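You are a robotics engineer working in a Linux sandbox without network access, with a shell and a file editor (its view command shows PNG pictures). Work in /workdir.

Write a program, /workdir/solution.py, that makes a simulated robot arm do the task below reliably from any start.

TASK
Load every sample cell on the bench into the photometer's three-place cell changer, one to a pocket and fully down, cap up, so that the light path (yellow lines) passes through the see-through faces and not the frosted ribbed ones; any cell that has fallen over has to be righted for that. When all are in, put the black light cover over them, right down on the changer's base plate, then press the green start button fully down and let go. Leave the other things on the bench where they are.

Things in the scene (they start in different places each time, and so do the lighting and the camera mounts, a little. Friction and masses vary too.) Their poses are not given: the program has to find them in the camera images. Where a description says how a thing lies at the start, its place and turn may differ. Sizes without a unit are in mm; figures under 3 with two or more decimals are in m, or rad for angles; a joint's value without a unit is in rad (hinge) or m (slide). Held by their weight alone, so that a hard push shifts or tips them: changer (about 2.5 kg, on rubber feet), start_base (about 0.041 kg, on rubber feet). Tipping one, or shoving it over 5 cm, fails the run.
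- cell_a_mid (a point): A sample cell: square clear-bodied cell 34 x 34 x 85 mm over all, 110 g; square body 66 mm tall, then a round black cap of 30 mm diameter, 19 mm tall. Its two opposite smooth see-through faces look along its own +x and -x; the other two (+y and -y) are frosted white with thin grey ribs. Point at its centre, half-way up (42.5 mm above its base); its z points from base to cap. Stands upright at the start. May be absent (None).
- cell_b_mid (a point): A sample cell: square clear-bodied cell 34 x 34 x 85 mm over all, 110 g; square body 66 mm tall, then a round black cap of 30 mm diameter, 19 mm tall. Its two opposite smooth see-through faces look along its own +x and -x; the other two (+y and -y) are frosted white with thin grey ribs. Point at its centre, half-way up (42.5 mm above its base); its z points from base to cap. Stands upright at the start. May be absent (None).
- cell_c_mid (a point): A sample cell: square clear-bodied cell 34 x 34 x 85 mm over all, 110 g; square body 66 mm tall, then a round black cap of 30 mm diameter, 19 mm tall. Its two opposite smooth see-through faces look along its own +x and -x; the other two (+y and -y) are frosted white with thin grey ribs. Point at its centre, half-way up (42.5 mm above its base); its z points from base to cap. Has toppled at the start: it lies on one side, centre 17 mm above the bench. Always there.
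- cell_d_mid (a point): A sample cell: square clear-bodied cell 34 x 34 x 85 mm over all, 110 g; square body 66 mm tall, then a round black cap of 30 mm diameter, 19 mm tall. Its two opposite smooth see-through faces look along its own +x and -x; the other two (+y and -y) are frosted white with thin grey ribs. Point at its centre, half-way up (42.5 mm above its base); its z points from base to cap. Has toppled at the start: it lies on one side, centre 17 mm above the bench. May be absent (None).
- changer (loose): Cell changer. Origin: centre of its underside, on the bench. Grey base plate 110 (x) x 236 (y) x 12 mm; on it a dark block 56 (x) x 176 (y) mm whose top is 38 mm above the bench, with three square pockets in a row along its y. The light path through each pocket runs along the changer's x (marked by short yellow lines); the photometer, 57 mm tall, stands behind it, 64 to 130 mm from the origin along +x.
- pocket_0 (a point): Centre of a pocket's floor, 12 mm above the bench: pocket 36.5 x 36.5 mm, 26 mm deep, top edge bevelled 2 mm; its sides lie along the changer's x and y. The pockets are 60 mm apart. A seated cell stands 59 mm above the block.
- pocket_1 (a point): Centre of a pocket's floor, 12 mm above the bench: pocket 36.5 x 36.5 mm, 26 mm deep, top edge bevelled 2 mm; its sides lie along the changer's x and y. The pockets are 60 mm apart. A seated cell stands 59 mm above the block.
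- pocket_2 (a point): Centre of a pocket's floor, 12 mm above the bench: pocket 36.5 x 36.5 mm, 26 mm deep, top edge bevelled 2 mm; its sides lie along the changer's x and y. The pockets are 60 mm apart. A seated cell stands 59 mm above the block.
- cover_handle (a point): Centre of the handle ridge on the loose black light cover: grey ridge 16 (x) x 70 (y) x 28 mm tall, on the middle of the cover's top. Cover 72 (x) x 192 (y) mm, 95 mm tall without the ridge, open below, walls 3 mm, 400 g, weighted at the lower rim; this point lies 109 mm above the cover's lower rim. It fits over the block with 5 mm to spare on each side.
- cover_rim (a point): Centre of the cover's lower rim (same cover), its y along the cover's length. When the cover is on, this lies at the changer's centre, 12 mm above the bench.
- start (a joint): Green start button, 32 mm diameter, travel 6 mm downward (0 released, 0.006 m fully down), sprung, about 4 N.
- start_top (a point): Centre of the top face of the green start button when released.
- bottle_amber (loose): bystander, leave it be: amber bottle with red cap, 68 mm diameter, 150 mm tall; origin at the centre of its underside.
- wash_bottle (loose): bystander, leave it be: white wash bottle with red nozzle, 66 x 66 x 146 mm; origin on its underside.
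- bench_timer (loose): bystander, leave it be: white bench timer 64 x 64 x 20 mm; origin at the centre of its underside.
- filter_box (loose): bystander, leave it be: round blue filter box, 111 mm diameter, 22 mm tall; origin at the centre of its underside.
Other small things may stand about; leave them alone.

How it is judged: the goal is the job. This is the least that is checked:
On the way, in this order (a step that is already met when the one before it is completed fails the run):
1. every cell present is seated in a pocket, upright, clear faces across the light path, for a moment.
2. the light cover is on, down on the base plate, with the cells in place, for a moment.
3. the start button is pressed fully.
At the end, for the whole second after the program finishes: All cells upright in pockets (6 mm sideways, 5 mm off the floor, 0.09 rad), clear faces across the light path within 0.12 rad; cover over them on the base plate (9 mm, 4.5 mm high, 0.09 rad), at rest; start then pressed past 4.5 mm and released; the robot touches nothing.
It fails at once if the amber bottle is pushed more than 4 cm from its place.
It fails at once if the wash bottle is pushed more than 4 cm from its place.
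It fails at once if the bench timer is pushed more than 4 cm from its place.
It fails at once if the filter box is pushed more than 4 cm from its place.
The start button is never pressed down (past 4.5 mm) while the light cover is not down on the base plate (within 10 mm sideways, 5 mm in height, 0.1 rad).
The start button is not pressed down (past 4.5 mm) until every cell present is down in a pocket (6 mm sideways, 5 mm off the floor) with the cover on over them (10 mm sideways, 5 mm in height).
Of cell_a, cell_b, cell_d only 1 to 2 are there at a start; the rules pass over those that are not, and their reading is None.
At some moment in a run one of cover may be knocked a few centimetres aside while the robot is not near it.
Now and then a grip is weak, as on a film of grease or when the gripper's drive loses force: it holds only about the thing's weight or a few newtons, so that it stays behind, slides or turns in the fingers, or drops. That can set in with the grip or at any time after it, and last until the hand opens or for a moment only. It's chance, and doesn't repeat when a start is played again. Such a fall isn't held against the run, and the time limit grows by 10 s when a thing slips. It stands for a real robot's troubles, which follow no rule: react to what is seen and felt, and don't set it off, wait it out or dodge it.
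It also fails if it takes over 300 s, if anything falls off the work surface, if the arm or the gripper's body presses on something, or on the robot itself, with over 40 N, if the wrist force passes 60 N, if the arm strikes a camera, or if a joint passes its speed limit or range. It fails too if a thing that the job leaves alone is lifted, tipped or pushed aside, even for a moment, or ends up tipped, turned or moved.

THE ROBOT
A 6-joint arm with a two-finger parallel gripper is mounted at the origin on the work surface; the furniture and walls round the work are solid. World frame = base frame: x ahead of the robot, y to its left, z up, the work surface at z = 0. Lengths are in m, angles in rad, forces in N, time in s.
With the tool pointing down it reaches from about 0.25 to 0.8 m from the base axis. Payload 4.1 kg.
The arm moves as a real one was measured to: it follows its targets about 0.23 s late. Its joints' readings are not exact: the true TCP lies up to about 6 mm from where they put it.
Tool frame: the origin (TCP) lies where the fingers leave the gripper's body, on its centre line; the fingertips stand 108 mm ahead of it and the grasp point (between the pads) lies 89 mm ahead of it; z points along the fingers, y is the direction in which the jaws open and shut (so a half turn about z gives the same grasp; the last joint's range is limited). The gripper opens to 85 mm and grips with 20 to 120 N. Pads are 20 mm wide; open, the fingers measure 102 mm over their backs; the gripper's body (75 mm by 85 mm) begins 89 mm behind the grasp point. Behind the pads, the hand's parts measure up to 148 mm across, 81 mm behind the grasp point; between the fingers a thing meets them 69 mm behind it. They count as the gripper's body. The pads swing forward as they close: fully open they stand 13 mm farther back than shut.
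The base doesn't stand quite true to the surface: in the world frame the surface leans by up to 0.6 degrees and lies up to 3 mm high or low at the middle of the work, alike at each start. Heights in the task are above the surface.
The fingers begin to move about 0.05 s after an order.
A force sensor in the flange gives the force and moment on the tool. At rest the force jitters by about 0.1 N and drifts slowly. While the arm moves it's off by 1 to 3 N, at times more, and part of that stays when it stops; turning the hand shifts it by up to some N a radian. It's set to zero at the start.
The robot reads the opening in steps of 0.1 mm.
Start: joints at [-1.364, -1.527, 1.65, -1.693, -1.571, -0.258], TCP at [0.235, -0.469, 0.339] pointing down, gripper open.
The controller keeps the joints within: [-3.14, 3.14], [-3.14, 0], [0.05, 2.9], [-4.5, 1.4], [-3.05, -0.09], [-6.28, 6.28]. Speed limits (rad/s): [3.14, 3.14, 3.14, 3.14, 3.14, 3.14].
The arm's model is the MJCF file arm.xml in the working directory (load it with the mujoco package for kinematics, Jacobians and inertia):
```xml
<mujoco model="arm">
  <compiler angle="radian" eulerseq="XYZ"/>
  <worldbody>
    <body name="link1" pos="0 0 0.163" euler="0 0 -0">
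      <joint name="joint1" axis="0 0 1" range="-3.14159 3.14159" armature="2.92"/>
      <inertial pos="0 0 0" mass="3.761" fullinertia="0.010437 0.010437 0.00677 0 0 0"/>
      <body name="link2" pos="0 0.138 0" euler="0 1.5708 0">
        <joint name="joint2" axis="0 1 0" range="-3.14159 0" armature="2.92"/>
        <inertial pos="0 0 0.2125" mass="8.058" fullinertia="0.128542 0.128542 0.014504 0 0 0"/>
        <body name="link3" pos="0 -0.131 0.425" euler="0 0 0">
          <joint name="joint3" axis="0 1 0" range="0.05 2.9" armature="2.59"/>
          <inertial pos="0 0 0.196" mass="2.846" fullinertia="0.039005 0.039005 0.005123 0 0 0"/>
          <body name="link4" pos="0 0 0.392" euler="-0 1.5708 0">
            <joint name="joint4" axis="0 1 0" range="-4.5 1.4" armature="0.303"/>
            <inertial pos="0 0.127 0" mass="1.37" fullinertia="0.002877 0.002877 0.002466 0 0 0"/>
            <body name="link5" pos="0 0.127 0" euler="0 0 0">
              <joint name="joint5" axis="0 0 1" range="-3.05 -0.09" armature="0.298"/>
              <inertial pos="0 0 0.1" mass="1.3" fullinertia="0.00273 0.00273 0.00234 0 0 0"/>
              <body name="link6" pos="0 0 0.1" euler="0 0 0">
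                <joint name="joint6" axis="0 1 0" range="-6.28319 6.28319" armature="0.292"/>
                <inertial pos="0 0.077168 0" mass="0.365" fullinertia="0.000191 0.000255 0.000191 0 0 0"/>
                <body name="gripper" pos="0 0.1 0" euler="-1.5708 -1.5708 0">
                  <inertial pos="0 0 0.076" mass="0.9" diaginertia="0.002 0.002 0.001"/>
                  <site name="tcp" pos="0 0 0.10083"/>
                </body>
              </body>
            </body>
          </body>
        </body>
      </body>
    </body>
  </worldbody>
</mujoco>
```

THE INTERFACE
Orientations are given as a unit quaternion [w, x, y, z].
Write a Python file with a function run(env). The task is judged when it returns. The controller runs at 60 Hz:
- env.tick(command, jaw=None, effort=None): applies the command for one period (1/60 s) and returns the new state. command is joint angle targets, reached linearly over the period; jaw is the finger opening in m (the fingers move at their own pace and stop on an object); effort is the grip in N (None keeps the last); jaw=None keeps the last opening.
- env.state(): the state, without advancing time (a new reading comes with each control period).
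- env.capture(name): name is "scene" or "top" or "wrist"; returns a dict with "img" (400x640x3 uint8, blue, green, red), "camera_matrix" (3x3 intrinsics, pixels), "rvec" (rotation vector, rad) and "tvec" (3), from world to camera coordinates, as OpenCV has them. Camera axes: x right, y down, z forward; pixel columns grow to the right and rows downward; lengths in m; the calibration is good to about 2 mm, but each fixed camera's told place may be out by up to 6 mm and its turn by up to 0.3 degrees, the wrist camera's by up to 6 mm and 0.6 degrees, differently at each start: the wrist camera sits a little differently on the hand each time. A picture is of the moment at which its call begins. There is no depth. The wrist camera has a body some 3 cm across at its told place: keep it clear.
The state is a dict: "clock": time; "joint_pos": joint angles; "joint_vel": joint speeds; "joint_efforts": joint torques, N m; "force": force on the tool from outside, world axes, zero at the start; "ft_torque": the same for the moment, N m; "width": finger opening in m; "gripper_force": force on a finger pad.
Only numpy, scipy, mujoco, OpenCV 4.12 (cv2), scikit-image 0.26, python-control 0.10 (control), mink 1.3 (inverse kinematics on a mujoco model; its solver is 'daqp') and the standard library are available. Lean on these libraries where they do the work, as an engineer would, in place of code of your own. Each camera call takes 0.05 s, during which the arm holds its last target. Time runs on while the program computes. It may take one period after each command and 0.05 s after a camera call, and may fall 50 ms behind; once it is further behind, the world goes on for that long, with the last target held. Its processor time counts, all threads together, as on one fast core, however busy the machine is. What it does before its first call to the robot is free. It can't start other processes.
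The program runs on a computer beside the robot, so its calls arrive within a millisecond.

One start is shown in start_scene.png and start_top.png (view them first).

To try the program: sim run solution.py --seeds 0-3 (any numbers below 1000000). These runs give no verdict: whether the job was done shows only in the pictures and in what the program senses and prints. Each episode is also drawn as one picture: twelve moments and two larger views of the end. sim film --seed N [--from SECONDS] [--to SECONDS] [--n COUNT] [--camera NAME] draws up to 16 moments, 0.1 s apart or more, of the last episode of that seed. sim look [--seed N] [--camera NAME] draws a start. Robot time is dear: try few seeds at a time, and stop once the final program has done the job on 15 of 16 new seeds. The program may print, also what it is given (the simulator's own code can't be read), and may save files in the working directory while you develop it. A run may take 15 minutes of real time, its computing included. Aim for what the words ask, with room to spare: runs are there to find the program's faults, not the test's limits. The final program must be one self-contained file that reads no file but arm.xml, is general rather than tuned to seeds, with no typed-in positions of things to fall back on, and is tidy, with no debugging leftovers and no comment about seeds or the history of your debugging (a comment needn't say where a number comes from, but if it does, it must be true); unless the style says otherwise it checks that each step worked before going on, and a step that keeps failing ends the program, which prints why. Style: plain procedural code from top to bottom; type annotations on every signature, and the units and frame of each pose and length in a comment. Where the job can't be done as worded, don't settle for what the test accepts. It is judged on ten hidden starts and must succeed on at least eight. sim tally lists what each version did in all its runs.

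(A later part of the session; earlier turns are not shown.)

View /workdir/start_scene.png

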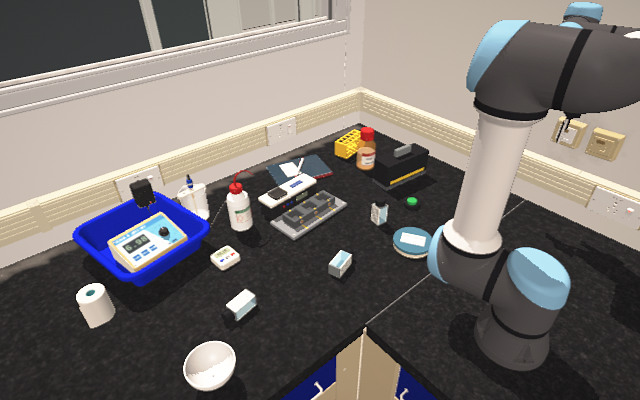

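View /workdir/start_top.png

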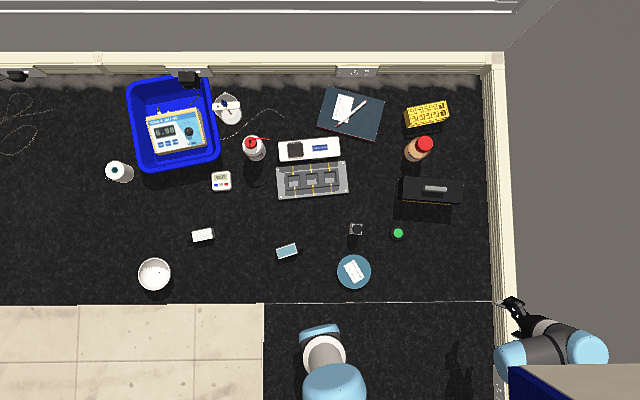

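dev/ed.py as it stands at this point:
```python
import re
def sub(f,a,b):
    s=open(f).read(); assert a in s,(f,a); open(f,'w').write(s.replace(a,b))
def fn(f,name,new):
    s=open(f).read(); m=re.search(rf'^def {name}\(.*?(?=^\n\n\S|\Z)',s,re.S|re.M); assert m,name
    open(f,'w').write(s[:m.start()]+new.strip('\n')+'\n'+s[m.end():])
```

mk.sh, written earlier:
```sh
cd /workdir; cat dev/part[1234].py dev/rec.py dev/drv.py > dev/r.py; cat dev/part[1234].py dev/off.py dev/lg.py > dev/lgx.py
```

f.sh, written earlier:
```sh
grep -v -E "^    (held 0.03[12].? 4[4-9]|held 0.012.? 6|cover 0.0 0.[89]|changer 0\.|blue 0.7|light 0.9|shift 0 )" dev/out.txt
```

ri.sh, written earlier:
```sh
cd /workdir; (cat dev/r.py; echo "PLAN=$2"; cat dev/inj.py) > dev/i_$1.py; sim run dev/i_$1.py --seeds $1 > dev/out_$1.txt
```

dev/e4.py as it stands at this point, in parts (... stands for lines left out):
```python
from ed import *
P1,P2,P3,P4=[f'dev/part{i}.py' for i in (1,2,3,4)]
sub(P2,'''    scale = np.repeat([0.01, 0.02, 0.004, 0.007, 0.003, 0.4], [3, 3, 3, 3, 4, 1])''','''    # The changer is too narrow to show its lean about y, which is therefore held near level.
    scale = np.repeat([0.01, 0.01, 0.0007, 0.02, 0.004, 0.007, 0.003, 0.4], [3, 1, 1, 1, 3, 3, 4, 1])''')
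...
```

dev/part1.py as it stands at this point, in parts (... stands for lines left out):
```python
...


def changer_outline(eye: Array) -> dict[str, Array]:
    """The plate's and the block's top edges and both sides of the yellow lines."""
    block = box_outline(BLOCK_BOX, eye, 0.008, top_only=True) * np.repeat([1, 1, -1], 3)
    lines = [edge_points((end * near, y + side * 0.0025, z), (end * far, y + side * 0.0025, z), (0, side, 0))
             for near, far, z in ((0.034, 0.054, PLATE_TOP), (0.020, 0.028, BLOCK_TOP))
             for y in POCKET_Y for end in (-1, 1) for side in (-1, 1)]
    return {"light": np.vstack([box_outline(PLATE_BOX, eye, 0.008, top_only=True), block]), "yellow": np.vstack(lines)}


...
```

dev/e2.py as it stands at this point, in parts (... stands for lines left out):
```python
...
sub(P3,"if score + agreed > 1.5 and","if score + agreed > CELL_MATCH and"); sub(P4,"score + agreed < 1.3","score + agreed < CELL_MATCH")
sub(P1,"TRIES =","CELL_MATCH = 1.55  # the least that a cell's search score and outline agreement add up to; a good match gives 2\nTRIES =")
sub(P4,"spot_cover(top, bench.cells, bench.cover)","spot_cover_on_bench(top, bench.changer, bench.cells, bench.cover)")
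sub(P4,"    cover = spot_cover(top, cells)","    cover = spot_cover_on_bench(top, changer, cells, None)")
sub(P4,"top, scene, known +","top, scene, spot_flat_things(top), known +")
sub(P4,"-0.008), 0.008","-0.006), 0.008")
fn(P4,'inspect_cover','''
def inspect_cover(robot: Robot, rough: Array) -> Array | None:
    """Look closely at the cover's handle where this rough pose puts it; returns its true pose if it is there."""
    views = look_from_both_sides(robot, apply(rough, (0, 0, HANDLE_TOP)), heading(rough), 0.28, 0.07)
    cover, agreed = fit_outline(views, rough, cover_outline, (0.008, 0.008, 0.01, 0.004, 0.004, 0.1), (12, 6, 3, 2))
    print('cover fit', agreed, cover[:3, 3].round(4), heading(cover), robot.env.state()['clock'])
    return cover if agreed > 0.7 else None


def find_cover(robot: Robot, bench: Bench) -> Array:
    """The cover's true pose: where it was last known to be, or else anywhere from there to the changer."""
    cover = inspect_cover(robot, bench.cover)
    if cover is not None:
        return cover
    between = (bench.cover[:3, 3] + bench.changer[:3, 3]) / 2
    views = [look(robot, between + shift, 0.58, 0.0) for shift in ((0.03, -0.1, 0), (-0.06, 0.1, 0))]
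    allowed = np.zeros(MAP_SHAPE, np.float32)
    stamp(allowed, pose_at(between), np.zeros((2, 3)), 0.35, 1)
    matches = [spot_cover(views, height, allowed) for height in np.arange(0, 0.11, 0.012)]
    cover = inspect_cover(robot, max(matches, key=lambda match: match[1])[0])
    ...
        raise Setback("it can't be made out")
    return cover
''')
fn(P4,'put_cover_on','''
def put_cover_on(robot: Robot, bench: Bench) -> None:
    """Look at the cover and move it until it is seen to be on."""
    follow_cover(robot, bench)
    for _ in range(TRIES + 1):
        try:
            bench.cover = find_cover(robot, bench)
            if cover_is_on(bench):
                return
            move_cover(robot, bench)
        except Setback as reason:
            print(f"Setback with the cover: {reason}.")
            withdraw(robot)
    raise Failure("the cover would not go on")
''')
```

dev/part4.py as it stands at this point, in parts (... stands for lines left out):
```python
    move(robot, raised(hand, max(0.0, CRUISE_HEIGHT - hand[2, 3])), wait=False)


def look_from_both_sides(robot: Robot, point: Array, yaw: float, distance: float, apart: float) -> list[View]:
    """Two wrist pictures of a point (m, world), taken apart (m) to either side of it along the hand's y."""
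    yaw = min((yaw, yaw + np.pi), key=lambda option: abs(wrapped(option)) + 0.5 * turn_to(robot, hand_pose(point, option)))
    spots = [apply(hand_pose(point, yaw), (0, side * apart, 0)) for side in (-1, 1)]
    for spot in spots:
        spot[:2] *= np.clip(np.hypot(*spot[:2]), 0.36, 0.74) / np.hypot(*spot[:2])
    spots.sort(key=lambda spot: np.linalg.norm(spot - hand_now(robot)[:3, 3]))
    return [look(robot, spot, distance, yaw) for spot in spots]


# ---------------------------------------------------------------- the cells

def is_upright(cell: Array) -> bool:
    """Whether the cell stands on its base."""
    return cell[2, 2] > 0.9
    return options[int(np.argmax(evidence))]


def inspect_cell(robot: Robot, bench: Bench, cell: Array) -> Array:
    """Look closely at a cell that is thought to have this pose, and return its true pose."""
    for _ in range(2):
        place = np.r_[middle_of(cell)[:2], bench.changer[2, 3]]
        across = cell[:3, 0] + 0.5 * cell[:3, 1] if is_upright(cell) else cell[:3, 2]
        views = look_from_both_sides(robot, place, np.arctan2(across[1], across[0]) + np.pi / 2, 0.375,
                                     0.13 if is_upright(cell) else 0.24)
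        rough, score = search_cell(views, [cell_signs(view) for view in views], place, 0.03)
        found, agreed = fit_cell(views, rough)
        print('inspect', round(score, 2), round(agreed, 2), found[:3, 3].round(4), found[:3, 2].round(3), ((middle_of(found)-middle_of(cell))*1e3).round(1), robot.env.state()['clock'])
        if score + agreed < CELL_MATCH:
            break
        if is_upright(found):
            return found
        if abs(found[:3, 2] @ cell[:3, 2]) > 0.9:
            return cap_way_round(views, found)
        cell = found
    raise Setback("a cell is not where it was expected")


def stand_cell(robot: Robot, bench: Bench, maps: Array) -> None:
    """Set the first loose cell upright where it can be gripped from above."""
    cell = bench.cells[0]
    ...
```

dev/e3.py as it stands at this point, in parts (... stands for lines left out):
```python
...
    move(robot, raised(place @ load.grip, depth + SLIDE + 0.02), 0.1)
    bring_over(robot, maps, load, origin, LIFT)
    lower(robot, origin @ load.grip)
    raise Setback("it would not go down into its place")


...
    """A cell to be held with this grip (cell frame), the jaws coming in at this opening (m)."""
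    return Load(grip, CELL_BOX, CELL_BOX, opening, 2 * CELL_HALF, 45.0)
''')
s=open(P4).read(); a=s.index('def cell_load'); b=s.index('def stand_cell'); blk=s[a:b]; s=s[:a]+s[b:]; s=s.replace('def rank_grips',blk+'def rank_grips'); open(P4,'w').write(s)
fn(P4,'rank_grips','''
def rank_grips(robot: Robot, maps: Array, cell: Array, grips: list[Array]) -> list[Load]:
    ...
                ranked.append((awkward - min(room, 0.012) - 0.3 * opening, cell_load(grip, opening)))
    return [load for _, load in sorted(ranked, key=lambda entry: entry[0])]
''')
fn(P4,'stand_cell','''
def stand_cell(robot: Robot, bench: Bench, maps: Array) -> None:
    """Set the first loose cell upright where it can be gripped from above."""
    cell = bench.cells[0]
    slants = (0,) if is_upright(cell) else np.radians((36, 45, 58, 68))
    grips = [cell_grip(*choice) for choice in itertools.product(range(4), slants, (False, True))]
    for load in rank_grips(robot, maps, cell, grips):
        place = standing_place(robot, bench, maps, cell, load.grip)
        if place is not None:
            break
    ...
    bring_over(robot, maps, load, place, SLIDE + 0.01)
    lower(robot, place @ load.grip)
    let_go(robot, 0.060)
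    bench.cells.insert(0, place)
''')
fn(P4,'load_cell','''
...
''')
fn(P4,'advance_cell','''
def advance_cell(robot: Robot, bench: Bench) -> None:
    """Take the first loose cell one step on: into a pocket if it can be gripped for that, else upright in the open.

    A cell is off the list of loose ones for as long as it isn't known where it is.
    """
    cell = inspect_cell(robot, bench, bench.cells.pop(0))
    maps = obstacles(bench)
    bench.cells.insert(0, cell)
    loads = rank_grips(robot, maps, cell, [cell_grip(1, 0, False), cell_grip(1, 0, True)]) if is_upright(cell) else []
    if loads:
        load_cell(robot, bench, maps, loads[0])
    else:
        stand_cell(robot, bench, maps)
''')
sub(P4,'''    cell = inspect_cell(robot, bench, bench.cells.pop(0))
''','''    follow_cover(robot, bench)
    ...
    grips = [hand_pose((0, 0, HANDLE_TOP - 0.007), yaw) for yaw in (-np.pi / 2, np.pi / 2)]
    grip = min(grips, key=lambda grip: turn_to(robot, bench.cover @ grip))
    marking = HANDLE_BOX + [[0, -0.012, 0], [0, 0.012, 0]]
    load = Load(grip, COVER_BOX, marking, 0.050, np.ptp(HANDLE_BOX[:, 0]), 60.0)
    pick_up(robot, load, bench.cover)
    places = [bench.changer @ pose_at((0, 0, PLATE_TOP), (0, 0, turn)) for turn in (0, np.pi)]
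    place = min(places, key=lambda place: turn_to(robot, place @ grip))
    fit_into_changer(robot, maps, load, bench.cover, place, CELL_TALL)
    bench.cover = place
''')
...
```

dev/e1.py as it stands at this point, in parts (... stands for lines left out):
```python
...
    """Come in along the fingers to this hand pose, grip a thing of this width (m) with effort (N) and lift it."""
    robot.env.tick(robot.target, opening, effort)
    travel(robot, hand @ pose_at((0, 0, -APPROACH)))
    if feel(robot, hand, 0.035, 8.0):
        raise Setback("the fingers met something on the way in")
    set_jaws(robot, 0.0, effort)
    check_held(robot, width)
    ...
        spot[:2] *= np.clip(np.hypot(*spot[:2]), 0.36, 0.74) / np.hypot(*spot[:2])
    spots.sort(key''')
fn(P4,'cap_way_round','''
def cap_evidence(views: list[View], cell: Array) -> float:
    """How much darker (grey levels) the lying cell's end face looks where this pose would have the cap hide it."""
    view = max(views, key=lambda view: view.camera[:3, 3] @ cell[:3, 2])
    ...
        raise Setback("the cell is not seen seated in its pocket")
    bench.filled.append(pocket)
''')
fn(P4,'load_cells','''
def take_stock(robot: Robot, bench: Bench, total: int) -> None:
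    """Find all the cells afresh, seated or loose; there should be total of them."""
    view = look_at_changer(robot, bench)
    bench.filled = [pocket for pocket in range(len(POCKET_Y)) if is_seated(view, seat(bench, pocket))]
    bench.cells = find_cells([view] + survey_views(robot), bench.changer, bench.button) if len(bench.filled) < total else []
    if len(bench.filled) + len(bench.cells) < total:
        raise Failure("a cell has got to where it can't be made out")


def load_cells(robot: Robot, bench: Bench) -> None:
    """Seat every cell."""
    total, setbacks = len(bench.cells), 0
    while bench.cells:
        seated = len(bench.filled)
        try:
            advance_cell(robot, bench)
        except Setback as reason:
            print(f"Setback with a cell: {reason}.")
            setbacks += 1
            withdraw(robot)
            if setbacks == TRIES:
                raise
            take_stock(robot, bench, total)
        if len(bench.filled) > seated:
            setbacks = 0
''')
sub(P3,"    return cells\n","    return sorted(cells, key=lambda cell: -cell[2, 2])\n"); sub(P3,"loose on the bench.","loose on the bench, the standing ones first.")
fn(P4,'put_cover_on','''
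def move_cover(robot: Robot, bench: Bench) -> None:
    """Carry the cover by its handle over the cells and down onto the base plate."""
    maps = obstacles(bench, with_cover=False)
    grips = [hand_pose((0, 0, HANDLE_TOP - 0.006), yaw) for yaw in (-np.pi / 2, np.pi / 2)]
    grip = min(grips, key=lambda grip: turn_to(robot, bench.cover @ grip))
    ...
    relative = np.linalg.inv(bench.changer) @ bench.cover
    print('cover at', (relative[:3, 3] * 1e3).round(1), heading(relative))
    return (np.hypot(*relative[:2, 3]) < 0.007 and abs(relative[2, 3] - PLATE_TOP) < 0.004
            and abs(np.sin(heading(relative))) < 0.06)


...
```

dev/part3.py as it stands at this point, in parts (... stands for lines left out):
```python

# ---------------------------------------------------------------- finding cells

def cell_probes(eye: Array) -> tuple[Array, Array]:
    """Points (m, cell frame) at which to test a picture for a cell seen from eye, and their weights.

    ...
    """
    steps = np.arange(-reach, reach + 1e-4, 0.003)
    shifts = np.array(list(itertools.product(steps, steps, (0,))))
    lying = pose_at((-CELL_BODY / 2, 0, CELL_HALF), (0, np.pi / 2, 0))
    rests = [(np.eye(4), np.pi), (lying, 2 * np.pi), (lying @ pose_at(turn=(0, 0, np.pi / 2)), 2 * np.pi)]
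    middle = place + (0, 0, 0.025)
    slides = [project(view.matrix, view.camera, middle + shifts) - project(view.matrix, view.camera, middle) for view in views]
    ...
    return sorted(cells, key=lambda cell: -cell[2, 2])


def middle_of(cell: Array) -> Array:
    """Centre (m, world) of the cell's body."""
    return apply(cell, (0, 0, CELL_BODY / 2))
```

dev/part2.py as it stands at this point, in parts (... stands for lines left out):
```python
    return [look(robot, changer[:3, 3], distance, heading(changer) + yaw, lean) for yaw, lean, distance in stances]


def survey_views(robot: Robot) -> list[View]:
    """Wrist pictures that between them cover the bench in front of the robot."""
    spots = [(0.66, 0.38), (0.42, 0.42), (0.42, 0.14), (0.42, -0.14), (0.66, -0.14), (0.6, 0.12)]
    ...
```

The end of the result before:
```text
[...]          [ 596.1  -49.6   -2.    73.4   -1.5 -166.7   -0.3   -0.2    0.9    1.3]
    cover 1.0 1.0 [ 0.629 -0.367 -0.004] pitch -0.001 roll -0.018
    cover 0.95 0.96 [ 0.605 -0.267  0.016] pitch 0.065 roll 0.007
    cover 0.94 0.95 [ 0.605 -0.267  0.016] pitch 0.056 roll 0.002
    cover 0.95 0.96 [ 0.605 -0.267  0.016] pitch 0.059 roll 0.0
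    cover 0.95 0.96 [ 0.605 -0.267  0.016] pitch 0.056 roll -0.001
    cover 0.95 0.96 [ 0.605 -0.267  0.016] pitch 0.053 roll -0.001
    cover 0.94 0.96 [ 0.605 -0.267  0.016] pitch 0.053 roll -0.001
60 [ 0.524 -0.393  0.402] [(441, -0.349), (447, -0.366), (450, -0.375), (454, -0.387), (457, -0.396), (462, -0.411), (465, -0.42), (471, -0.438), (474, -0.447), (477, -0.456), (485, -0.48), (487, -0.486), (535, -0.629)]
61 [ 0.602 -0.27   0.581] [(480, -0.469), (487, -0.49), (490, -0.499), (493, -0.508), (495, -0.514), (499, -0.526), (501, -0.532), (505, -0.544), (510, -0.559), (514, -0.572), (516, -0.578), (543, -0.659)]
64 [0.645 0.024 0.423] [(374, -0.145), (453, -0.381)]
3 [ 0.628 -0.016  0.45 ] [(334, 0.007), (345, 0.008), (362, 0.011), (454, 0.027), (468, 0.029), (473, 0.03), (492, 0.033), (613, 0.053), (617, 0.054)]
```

```bash
cd /workdir; cat > dev/e5.py <<'E'
from ed import *
P1,P2,P3,P4=[f'dev/part{i}.py' for i in (1,2,3,4)]
sub(P1,'''    block = box_outline(BLOCK_BOX, eye, 0.008, top_only=True) * np.repeat([1, 1, -1], 3)
''','')
sub(P1,"The plate's and the block's top edges","The plate's top edges")
sub(P1,"np.vstack([box_outline(PLATE_BOX, eye, 0.008, top_only=True), block])","box_outline(PLATE_BOX, eye, 0.006, top_only=True)")
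sub(P1,"TALLEST =","RIGHT_LIMIT = -0.44  # m, world y past which the camera isn't taken, for the side wall's sake\nTALLEST =")
fn(P4,'look_from_both_sides','''
def look_from_both_sides(robot: Robot, point: Array, yaw: float, distance: float, apart: float) -> list[View]:
    """Two wrist pictures of a point (m, world), taken apart (m) to either side of it along the hand's y."""
    spots = [apply(hand_pose(point, yaw), (0, side * apart, 0)) for side in (-1, 1)]
    for spot in spots:
        spot[:2] *= np.clip(np.hypot(*spot[:2]), 0.36, 0.74) / np.hypot(*spot[:2])
        spot[1] = max(spot[1], RIGHT_LIMIT)
    spots.sort(key=lambda spot: np.linalg.norm(spot - hand_now(robot)[:3, 3]))
    return [look(robot, spot, distance, yaw) for spot in spots]
''')
fn(P4,'inspect_cell','''
def inspect_cell(robot: Robot, bench: Bench, cell: Array) -> Array:
    """Look closely at a cell that is thought to have this pose, a lying one from both ends; returns its true pose."""
    for _ in range(2):
        place = np.r_[middle_of(cell)[:2], bench.changer[2, 3]]
        line, apart = (cell[:3, 0] + 0.5 * cell[:3, 1], 0.13) if is_upright(cell) else (cell[:3, 2], 0.24)
        yaws = np.arctan2(line[1], line[0]) + np.array([-np.pi / 2, np.pi / 2])
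        yaw = min(yaws, key=lambda yaw: abs(wrapped(yaw)) + 0.5 * turn_to(robot, hand_pose(place, yaw)))
        views = look_from_both_sides(robot, place, yaw, 0.375, apart)
        rough, score = search_cell(views, [cell_signs(view) for view in views], place, 0.03)
        found, agreed = fit_cell(views, rough)
        print('inspect', round(score, 2), round(agreed, 2), found[:3, 3].round(4), found[:3, 2].round(3), ((middle_of(found)-middle_of(cell))*1e3).round(1), robot.env.state()['clock'])
        if score + agreed < CELL_MATCH:
            break
        if is_upright(found):
            return found
        if abs(found[:3, 2] @ cell[:3, 2]) > 0.9:
            return cap_way_round(views, found)
        cell = found
    raise Setback("it is not where it was expected")
''')
fn(P4,'inspect_cover','''
def inspect_cover(robot: Robot, rough: Array) -> Array | None:
    """Look closely at the cover's handle where this rough pose puts it; returns its true pose if it is there.

    The handle shows whether one end of the cover is up on something. A sideways lean goes when it is gripped.
    """
    yaw = wrapped(2 * heading(rough)) / 2 - np.pi / 2
    views = look_from_both_sides(robot, apply(rough, (0, 0, HANDLE_TOP)), yaw, 0.28, 0.07)
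    level = fit_outline(views, rough, cover_outline, (0.008, 0.008, 0.01, 0.004, 0.004, 0.1), (12, 6, 3, 2))[0]
    free, agreed = fit_outline(views, level, cover_outline, (0.03, 0.03, 0.01, 0.2, 0.2, 0.1), (6, 3, 2))
    pitch = np.arcsin(free[2, 1]) if abs(free[2, 1]) > 0.04 else 0.0
    turn = pose_at(turn=(0, 0, np.arctan2(-free[0, 1], free[1, 1]))) @ pose_at(turn=(pitch, 0, 0))
    cover = pose_at(apply(free, (0, 0, HANDLE_TOP))) @ turn @ pose_at((0, 0, -HANDLE_TOP))
    print('cover fit', round(agreed, 2), cover[:3, 3].round(4), free[2, :2].round(3), heading(cover), robot.env.state()['clock'])
    return cover if agreed > 0.75 else None
''')
sub(P4,"for shift in ((0.03, -0.1, 0), (-0.06, 0.1, 0))]","for shift in ((0, -0.1, 0), (0, 0.1, 0))]")
sub(P4,"np.zeros((2, 3)), 0.35, 1)","np.array([[-0.17, -0.28, 0], [0.17, 0.28, 0]]), value=1)")
sub(P4,"def move_cover(robot: Robot, bench: Bench) -> None:","def move_cover(robot: Robot, bench: Bench, rest: Array) -> None:")
sub(P4,"down onto the base plate.\"\"\"\n    maps","down onto the base plate, or failing that to the pose rest.\"\"\"\n    maps")
sub(P4,"load, bench.cover, place, CELL_TALL)","load, rest, place, CELL_TALL)")
sub(P4,"marking, 0.050, np.ptp","marking, 0.044, np.ptp")
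fn(P4,'put_cover_on','''
def put_cover_on(robot: Robot, bench: Bench) -> None:
    """Look at the cover and move it until it is seen to be on."""
    follow_cover(robot, bench)
    rest = None  # the cover's pose on the bench before it was first moved
    for moves in range(TRIES + 1):
        try:
            bench.cover = find_cover(robot, bench)
            if cover_is_on(bench):
                return
            rest = bench.cover if rest is None else rest
            if moves < TRIES:
                move_cover(robot, bench, rest)
        except Setback as reason:
            print(f"Setback with the cover: {reason}.")
            withdraw(robot)
            look_at_changer(robot, bench)
    raise Failure("the cover would not go on")
''')
sub(P4,"and abs(np.sin(heading(relative))) < 0.06)","and abs(relative[0, 1]) < 0.06 and abs(relative[2, 1]) < 0.08)")
sub(P4,'''    if feel(robot, hand, 0.035, 8.0):
''','''    if feel(robot, hand, 0.035, 8.0) and np.linalg.norm((hand_now(robot) - hand)[:3, 3]) > 0.008:
''')
sub(P4,"Setback(\"it would not go down into its place\")","Setback(\"it would not go down into its place\")")
fn(P4,'standing_place','''
def free_place(robot: Robot, bench: Bench, maps: Array, cell: Array, grip: Array, rest: Array, regrip: Array) -> Array | None:
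    """A pose near the cell in which to set it down with grip and take it again with regrip, if there is one.

    The grips are in the cell frame; rest is the cell's pose relative to its spot on the bench.
    """
    points = np.vstack([apply(held, skin(hand_boxes(0.060))) for held in (grip, regrip)])
    ground = np.vstack([circle(radius, 24) for radius in (0.015, 0.03)])
    towards = 0.25 * bench.changer[:2, 3] + 0.75 * middle_of(cell)[:2]
    spots = [np.r_[towards + offset, bench.changer[2, 3]] for offset in itertools.product(np.arange(-0.3, 0.31, 0.03), repeat=2)]
    spots = [spot for spot in spots if 0.40 < np.hypot(*spot[:2]) < 0.68 and spot[1] > RIGHT_LIMIT + 0.25
             and clearance(maps, ground + spot) == MARGINS[-1]]
    unturned = yaw_and_lean(cell @ grip)[0] - yaw_and_lean(rest @ grip)[0]
    options = sorted(itertools.product(spots, np.radians(np.arange(-180, 180, 30))),
                     key=lambda option: np.linalg.norm(option[0][:2] - towards) + 0.06 * abs(option[1]))
    for spot, turn in options[:600]:
        place = pose_at(spot, (0, 0, unturned + turn)) @ rest
        if clearance(maps, apply(place, points)) >= 0.012 and all(arm_is_clear(robot, maps, place @ held) for held in (grip, regrip)):
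            return place
    return None


def plan_shift(robot: Robot, bench: Bench, maps: Array, cell: Array) -> tuple[Load, Array] | None:
    """A way to hold the cell and a pose to set it down in: upright if there is room for that, else lying in the open."""
    slants = (0,) if is_upright(cell) else np.radians((36, 45, 58, 68))
    grips = [cell_grip(*choice) for choice in itertools.product(range(4), slants, (False, True))]
    for load in rank_grips(robot, maps, cell, grips):
        place = free_place(robot, bench, maps, cell, load.grip, np.eye(4), cell_grip(1, 0, False))
        if place is not None:
            return load, place
    for side in range(4):
        grips = [cell_grip(side, *choice) for choice in itertools.product(np.radians((45, 90, 115)), (False, True))]
        rest = LYING @ pose_at(turn=(0, 0, -side * np.pi / 2))
        for load in rank_grips(robot, maps, cell, grips):
            place = free_place(robot, bench, maps, cell, load.grip, rest, cell_grip(side, np.pi / 4, False))
            if place is not None:
                return load, place
    return None
''')
sub(P4,"LYING @ pose_at","lying_pose() @ pose_at")
sub(P3,"    lying = pose_at((-CELL_BODY / 2, 0, CELL_HALF), (0, np.pi / 2, 0))\n","")
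sub(P3,"(lying, 2 * np.pi), (lying @","(lying_pose(), 2 * np.pi), (lying_pose() @")
s=open(P3).read(); i=s.index('def middle_of'); blk=s[i:]; s=s[:i].rstrip('\n')+'\n'
s4=open(P4).read(); a=s4.index('def is_upright'); b=s4.index('def cap_evidence'); up=s4[a:b]; open(P4,'w').write(s4[:a]+s4[b:])
s=s.replace('def cell_probes','''def lying_pose() -> Array:
    """Pose of a cell lying with its x up, relative to the spot on the bench under its body's centre."""
    return pose_at((CELL_BODY / 2, 0, CELL_HALF), (0, -np.pi / 2, 0))


'''+blk+'\n\n'+up+'def cell_probes'); open(P3,'w').write(s)
fn(P4,'stand_cell','''
def shift_cell(robot: Robot, bench: Bench, maps: Array) -> None:
    """Set the first loose cell down in the open, upright if it can be gripped for that."""
    plan = plan_shift(robot, bench, maps, bench.cells[0])
    if plan is None:
        bench.cells.append(bench.cells.pop(0))
        raise Setback("there is no room to grip it")
    load, place = plan
    print('stand', np.degrees(lean_of(bench.cells[0] @ load.grip)), load.opening, place[:3, 3], place[2, 2], robot.env.state()['clock'])
    pick_up(robot, load, bench.cells[0])
    del bench.cells[0]
    bring_over(robot, maps, load, place, SLIDE + 0.01)
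    lower(robot, place @ load.grip)
    let_go(robot, 0.060)
    bench.cells.insert(0, place)
''')
sub(P4,"        stand_cell(robot","        shift_cell(robot"); sub(P4,"else upright in the open.\n\n    A cell","else into the open.\n\n    A cell")
fn(P4,'load_cells','''
def load_cells(robot: Robot, bench: Bench) -> None:
    """Seat every cell."""
    total, steps = len(bench.cells), 0
    while len(bench.filled) < total:
        if steps == 2 * TRIES:
            raise Failure(f"{steps} tries in a row have got no cell into a pocket")
        seated = len(bench.filled)
        try:
            advance_cell(robot, bench)
        except Setback as reason:
            print(f"Setback with a cell: {reason}.")
            withdraw(robot)
            if len(bench.filled) + len(bench.cells) < total:
                take_stock(robot, bench, total)
        steps = 0 if len(bench.filled) > seated else steps + 1
''')
fn(P4,'take_stock','''
def take_stock(robot: Robot, bench: Bench, total: int) -> None:
    """Find all the cells afresh, seated or loose; there should be total of them."""
    view = look_at_changer(robot, bench)
    bench.filled = [pocket for pocket in range(len(POCKET_Y)) if is_seated(view, seat(bench, pocket))]
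    views = [view]
    for shift in (0.0, 0.06):
        if len(bench.filled) + len(bench.cells) < total:
            views += survey_views(robot, shift)
            bench.cells = find_cells(views, bench.changer, bench.flat + [(bench.button, BUTTON_BOX)])
    if len(bench.filled) + len(bench.cells) < total:
        raise Failure("a cell has got to where it can't be made out")
''')
fn(P2,'survey_views','''
def survey_views(robot: Robot, shift: float = 0.0) -> list[View]:
    """Wrist pictures that between them cover the reachable bench; shift (m) moves them all ahead and to the right."""
    spots = [(0.66, 0.38), (0.42, 0.42), (0.42, 0.14), (0.42, -0.14), (0.66, -0.14), (0.6, 0.12)]  # m, world x and y
    return [look(robot, np.array([x + shift, y - shift, 0]), 0.52, 0.0) for x, y in spots]
''')
sub(P4,'''    cover = spot_cover_on_bench(top, changer, cells, None)
''','''    if not 2 <= len(cells) <= len(POCKET_Y):
        raise Failure(f"{len(cells)} cells are seen where there should be two or three")
    cover = spot_cover_on_bench(top, changer, cells, None)
''')
sub(P4,'''        bench.cells.insert''','''        bench.cells.insert''') if 0 else None
E
PYTHONPATH=dev python dev/e5.py; sh dev/mk.sh
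cat >> dev/inj.py <<'E'
_rank=rank_grips
def rank_grips(robot,maps,cell,grips):
    if PLAN and PLAN[0][0]=='block' and len(grips)==32: PLAN.pop(0); return []
    return _rank(robot,maps,cell,grips)
E
sh dev/ri.sh 18 "[('block',0),('cover',.25)]" & sh dev/ri.sh 17 "[('cover',.07)]" ; wait; cat dev/out_1[78].txt > dev/out.txt; sh dev/f.sh
```

```text
seed 17: ran (164.8 s, 7.6 s of it while the program computed)
  peaks (forces smoothed over 0.04 s; joint_speed as a share of its limit): {'wrist_N': 33.97, 'joint_speed': 0.72}
  printed:
    cal 9 [  7.6  -5.7  -1.6   7.7  -0.   -1.3  -1.9   2.1   3.3   4.9  -2.  -10.3  -0.1  -0.2   1.3   1.6  -8.3] 0.172
    cand [0.438 0.003] 0.59 4 1.19 0.87 [ 0.09 -1.   -0.  ] [ 0. -1.]
    cand [0.699 0.153] 0.57 4 0.96 0.99 [-0. -0.  1.] [ 0. -0.]
    inspect 1.03 1.0 [ 0.7003  0.1551 -0.0006] [-0. -0.  1.] [-0.1 -0.3 -0.7] 30.775
    lower 0.6 [1.4 0.1 1.4] 42.8417
    seated 1.0 [-0.   0.  -1.6] 0.053
    inspect 1.17 0.84 [0.4359 0.0385 0.0153] [ 0.08  -0.997 -0.001] [ 0.3 -0.2  0.7] 49.325
      cap -0.8 -7.1
      cap 19.3 24.6
    stand 44.95844378322494 0.06 [ 0.48775959 -0.00114219 -0.001607  ] 0.9999999999999996 49.425
    lower 0.1 [-0.6 -1.9  2.7] 60.975
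    inspect 0.95 1.0 [ 0.4879 -0.0006 -0.0013] [-0.    -0.001  1.   ] [0.1 0.5 0.3] 65.2083
    held 0.0294 51 [-0.  -3.6 -1. ] 70.5583
    lower 24.1 [ 1.2 -3.8  4.9] 71.8417
    Setback with a cell: the grip was weak or it slid in the fingers.
    inspect 0.95 0.99 [ 0.4881 -0.0006 -0.0013] [ 0.    -0.001  1.   ] [ 0.2 -0.  -0. ] 75.9083
    held 0.0253 49 [-0.1 -3.7 -0.7] 81.3917
    lower 37.4 [-0.  -3.4  4.4] 82.0917
    Setback with a cell: the grip was weak or it slid in the fingers.
    inspect 0.95 1.0 [ 0.4883 -0.0004 -0.0014] [ 0.    -0.001  1.   ] [ 0.2  0.2 -0.1] 86.0917
    lower 1.2 [ 0.7 -3.3  1.3] 97.275
    seated 0.96 [-0.1  0.1 -2. ] 0.056
    cover fit 1.0 [ 0.5125 -0.3281 -0.005 ] [-0.003  0.016] 0.1664355554450194 103.425
    cover at [-105.6 -313.3   -1. ] 0.22271135164517375
    INJECT 110.7583
    Setback with the cover: it fell out of the fingers on the way.
    cover fit 0.04 [ 0.5107 -0.33   -0.    ] [-0.     0.013] 0.11951881975603904 116.9917
    cover 0.0 0.63 [ 0.702 -0.291]
    cover 0.012 0.61 [ 0.69  -0.081]
    cover 0.024 0.61 [ 0.687 -0.081]
    cover 0.036000000000000004 0.62 [ 0.684 -0.081]
    cover 0.048 0.61 [ 0.681 -0.081]
    cover 0.06 0.61 [ 0.678 -0.078]
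    cover 0.07200000000000001 0.6 [ 0.675 -0.057]
    cover 0.084 0.6 [ 0.672 -0.063]
    cover 0.096 0.59 [ 0.669 -0.072]
    cover 0.108 0.59 [ 0.669 -0.075]
    cover fit 0.14 [ 0.7049 -0.2872 -0.003 ] [-0.005  0.01 ] -0.2090540265011597 123.8333
    Setback with the cover: it can't be made out.
    cover fit 0.04 [ 0.5121 -0.3292 -0.0051] [0.001 0.009] 0.1170340425145018 129.2833
    cover 0.0 0.63 [ 0.702 -0.291]
    cover 0.012 0.61 [ 0.69  -0.081]
    cover 0.024 0.61 [ 0.687 -0.081]
    cover 0.036000000000000004 0.62 [ 0.684 -0.081]
    cover 0.048 0.61 [ 0.681 -0.081]
    cover 0.06 0.61 [ 0.678 -0.078]
    cover 0.07200000000000001 0.6 [ 0.675 -0.057]
    cover 0.084 0.6 [ 0.672 -0.063]
    cover 0.096 0.59 [ 0.669 -0.072]
    cover 0.108 0.59 [ 0.669 -0.075]
    cover fit 0.15 [ 0.7047 -0.2872 -0.0032] [-0.005  0.01 ] -0.20458749099419093 136.2
    Setback with the cover: it can't be made out.
    cover fit 0.03 [ 0.5125 -0.3311 -0.0046] [0.002 0.032] 0.1356720516496134 141.65
    cover 0.0 0.63 [ 0.702 -0.291]
    cover 0.012 0.61 [ 0.69  -0.081]
    cover 0.024 0.61 [ 0.687 -0.081]
    cover 0.036000000000000004 0.62 [ 0.684 -0.081]
    cover 0.048 0.61 [ 0.681 -0.081]
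    cover 0.06 0.61 [ 0.678 -0.078]
    cover 0.07200000000000001 0.6 [ 0.675 -0.057]
    cover 0.084 0.6 [ 0.672 -0.063]
    cover 0.096 0.59 [ 0.669 -0.072]
    cover 0.108 0.59 [ 0.669 -0.075]
    cover fit 0.15 [ 0.7049 -0.2879 -0.0032] [-0.003  0.012] -0.22218335772529582 148.575
    Setback with the cover: it can't be made out.
    cover fit 0.06 [ 0.5105 -0.3281 -0.0002] [ 0.001 -0.001] 0.11265102155075762 154.025
    cover 0.0 0.63 [ 0.702 -0.291]
    cover 0.012 0.61 [ 0.69  -0.081]
    cover 0.024 0.61 [ 0.687 -0.081]
    cover 0.036000000000000004 0.62 [ 0.684 -0.081]
    cover 0.048 0.61 [ 0.681 -0.081]
    cover 0.06 0.61 [ 0.678 -0.078]
    cover 0.07200000000000001 0.6 [ 0.675 -0.057]
    cover 0.084 0.6 [ 0.672 -0.063]
    cover 0.096 0.59 [ 0.669 -0.072]
    cover 0.108 0.59 [ 0.669 -0.075]
    cover fit 0.14 [ 0.705  -0.2877 -0.0034] [-0.003  0.013] -0.2191100915024998 160.8833
    Setback with the cover: it can't be made out.
    Stopped: the cover would not go on.
    saved r 32b4
seed 17 drawn, picture: /workdir/pics/film_21_17.png
1 run
seed 18: ran (161.9 s, 5.63 s of it while the program computed)
  peaks (forces smoothed over 0.04 s; joint_speed as a share of its limit): {'wrist_N': 15.24, 'joint_speed': 0.72}
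  printed:
    cal 11 [ 0.2 -9.  -2.   8.6 -0.  -3.7  4.8 -0.1  3.   1.  -1.  -9.4 -0.3 -0.2  1.   1.3 43. ] 0.174
    cand [0.561 0.237] 0.56 4 1.11 0.97 [ 0.76 -0.65  0.  ] [ 0. -1.]
    cand [0.675 0.231] 0.57 4 1.06 0.96 [-0. -0.  1.] [ 0. -0.]
    inspect 1.06 1.0 [ 0.6767  0.2304 -0.0007] [-0.001 -0.     1.   ] [-0.1 -0.4 -1.4] 31.2
    lower 0.3 [2.  0.4 1.2] 43.7667
    seated 1.0 [-0.  0. -2.] 0.094
    inspect 1.07 1.0 [0.5309 0.2629 0.0166] [ 0.766 -0.643 -0.   ] [ 0.  -0.7  0.1] 50.7917
      cap -3.1 -1.3
      cap 37.6 19.6
    stand 44.985190123694636 0.06 [0.59142098 0.14764448 0.01496403] 6.123233995736766e-17 50.8917
    lower 1.7 [ 1.9 -2.8  0.7] 61.0417
    inspect 1.11 0.98 [0.5917 0.1479 0.0163] [-0.768  0.641 -0.001] [0.2 0.2 1.4] 66.5917
      cap 36.2 18.4
      cap -2.2 -1.5
    stand 45.0335070451364 0.06 [ 0.57379759  0.14440287 -0.00203597] 1.0 66.7
    Setback with a cell: it slipped out of the fingers as it was lifted.
    inspect 1.11 0.97 [0.588  0.1433 0.0163] [-0.767  0.642 -0.001] [-3.7 -4.5 -0.1] 78.8417
      cap 33.1 19.2
      cap -1.8 -4.8
    stand 45.03275892384382 0.06 [ 0.57105029  0.1410112  -0.00203597] 1.0 78.8917
    lower 1.0 [ 1.9 -0.5  2.4] 90.6583
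    inspect 1.04 1.0 [ 0.5713  0.1407 -0.0011] [-0.001 -0.     1.   ] [ 0.3 -0.3  1. ] 96.1917
    lower 0.7 [1.5 0.7 1.3] 108.1417
    seated 1.0 [-0.1  0.  -1.9] 0.099
    cover fit 1.0 [ 0.6292 -0.3669 -0.0051] [0.004 0.019] -0.27792528656282744 113.1917
    cover at [  86.6 -307.1   -0.3] -0.10717418489548815
    INJECT 119.8083
    Setback with the cover: it fell out of the fingers on the way.
    cover fit 0.09 [ 0.6349 -0.3711 -0.0066] [0.    0.001] -0.24781958302836077 126.6417
    cover 0.012 0.91 [ 0.603 -0.267]
    cover 0.024 0.89 [ 0.603 -0.267]
    cover 0.036000000000000004 0.87 [ 0.606 -0.258]
    cover 0.048 0.83 [ 0.606 -0.255]
    cover 0.06 0.77 [ 0.606 -0.255]
    cover 0.07200000000000001 0.72 [ 0.606 -0.258]
    cover 0.084 0.66 [ 0.606 -0.261]
    cover 0.096 0.6 [ 0.606 -0.264]
    cover 0.108 0.55 [ 0.606 -0.267]
    cover fit 1.0 [ 0.6105 -0.2368  0.025 ] [-0.003  0.276] -0.22775606030985984 134.1167
    cover at [  46.  -181.9   28.6] -0.05700658170071864
    lower 2.8 [0.9 0.8 0.3] 147.5333
    cover fit 1.0 [ 0.5964 -0.0492  0.01  ] [-0.002  0.022] -0.15747343941035288 151.05
    cover at [ 0.2  0.5 12.1] 0.013273635365301049
    button 1.0 [ 0.41002208 -0.31442302  0.01925797] [ 0.414 -0.312  0.023]
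    press True 0.00791522419676835 [-2.26818635 -0.54859694  7.26904038]
    Done: cells loaded, cover on, start pressed.
    saved r d5f8
seed 18 drawn, picture: /workdir/pics/film_20_18.png
1 run
```

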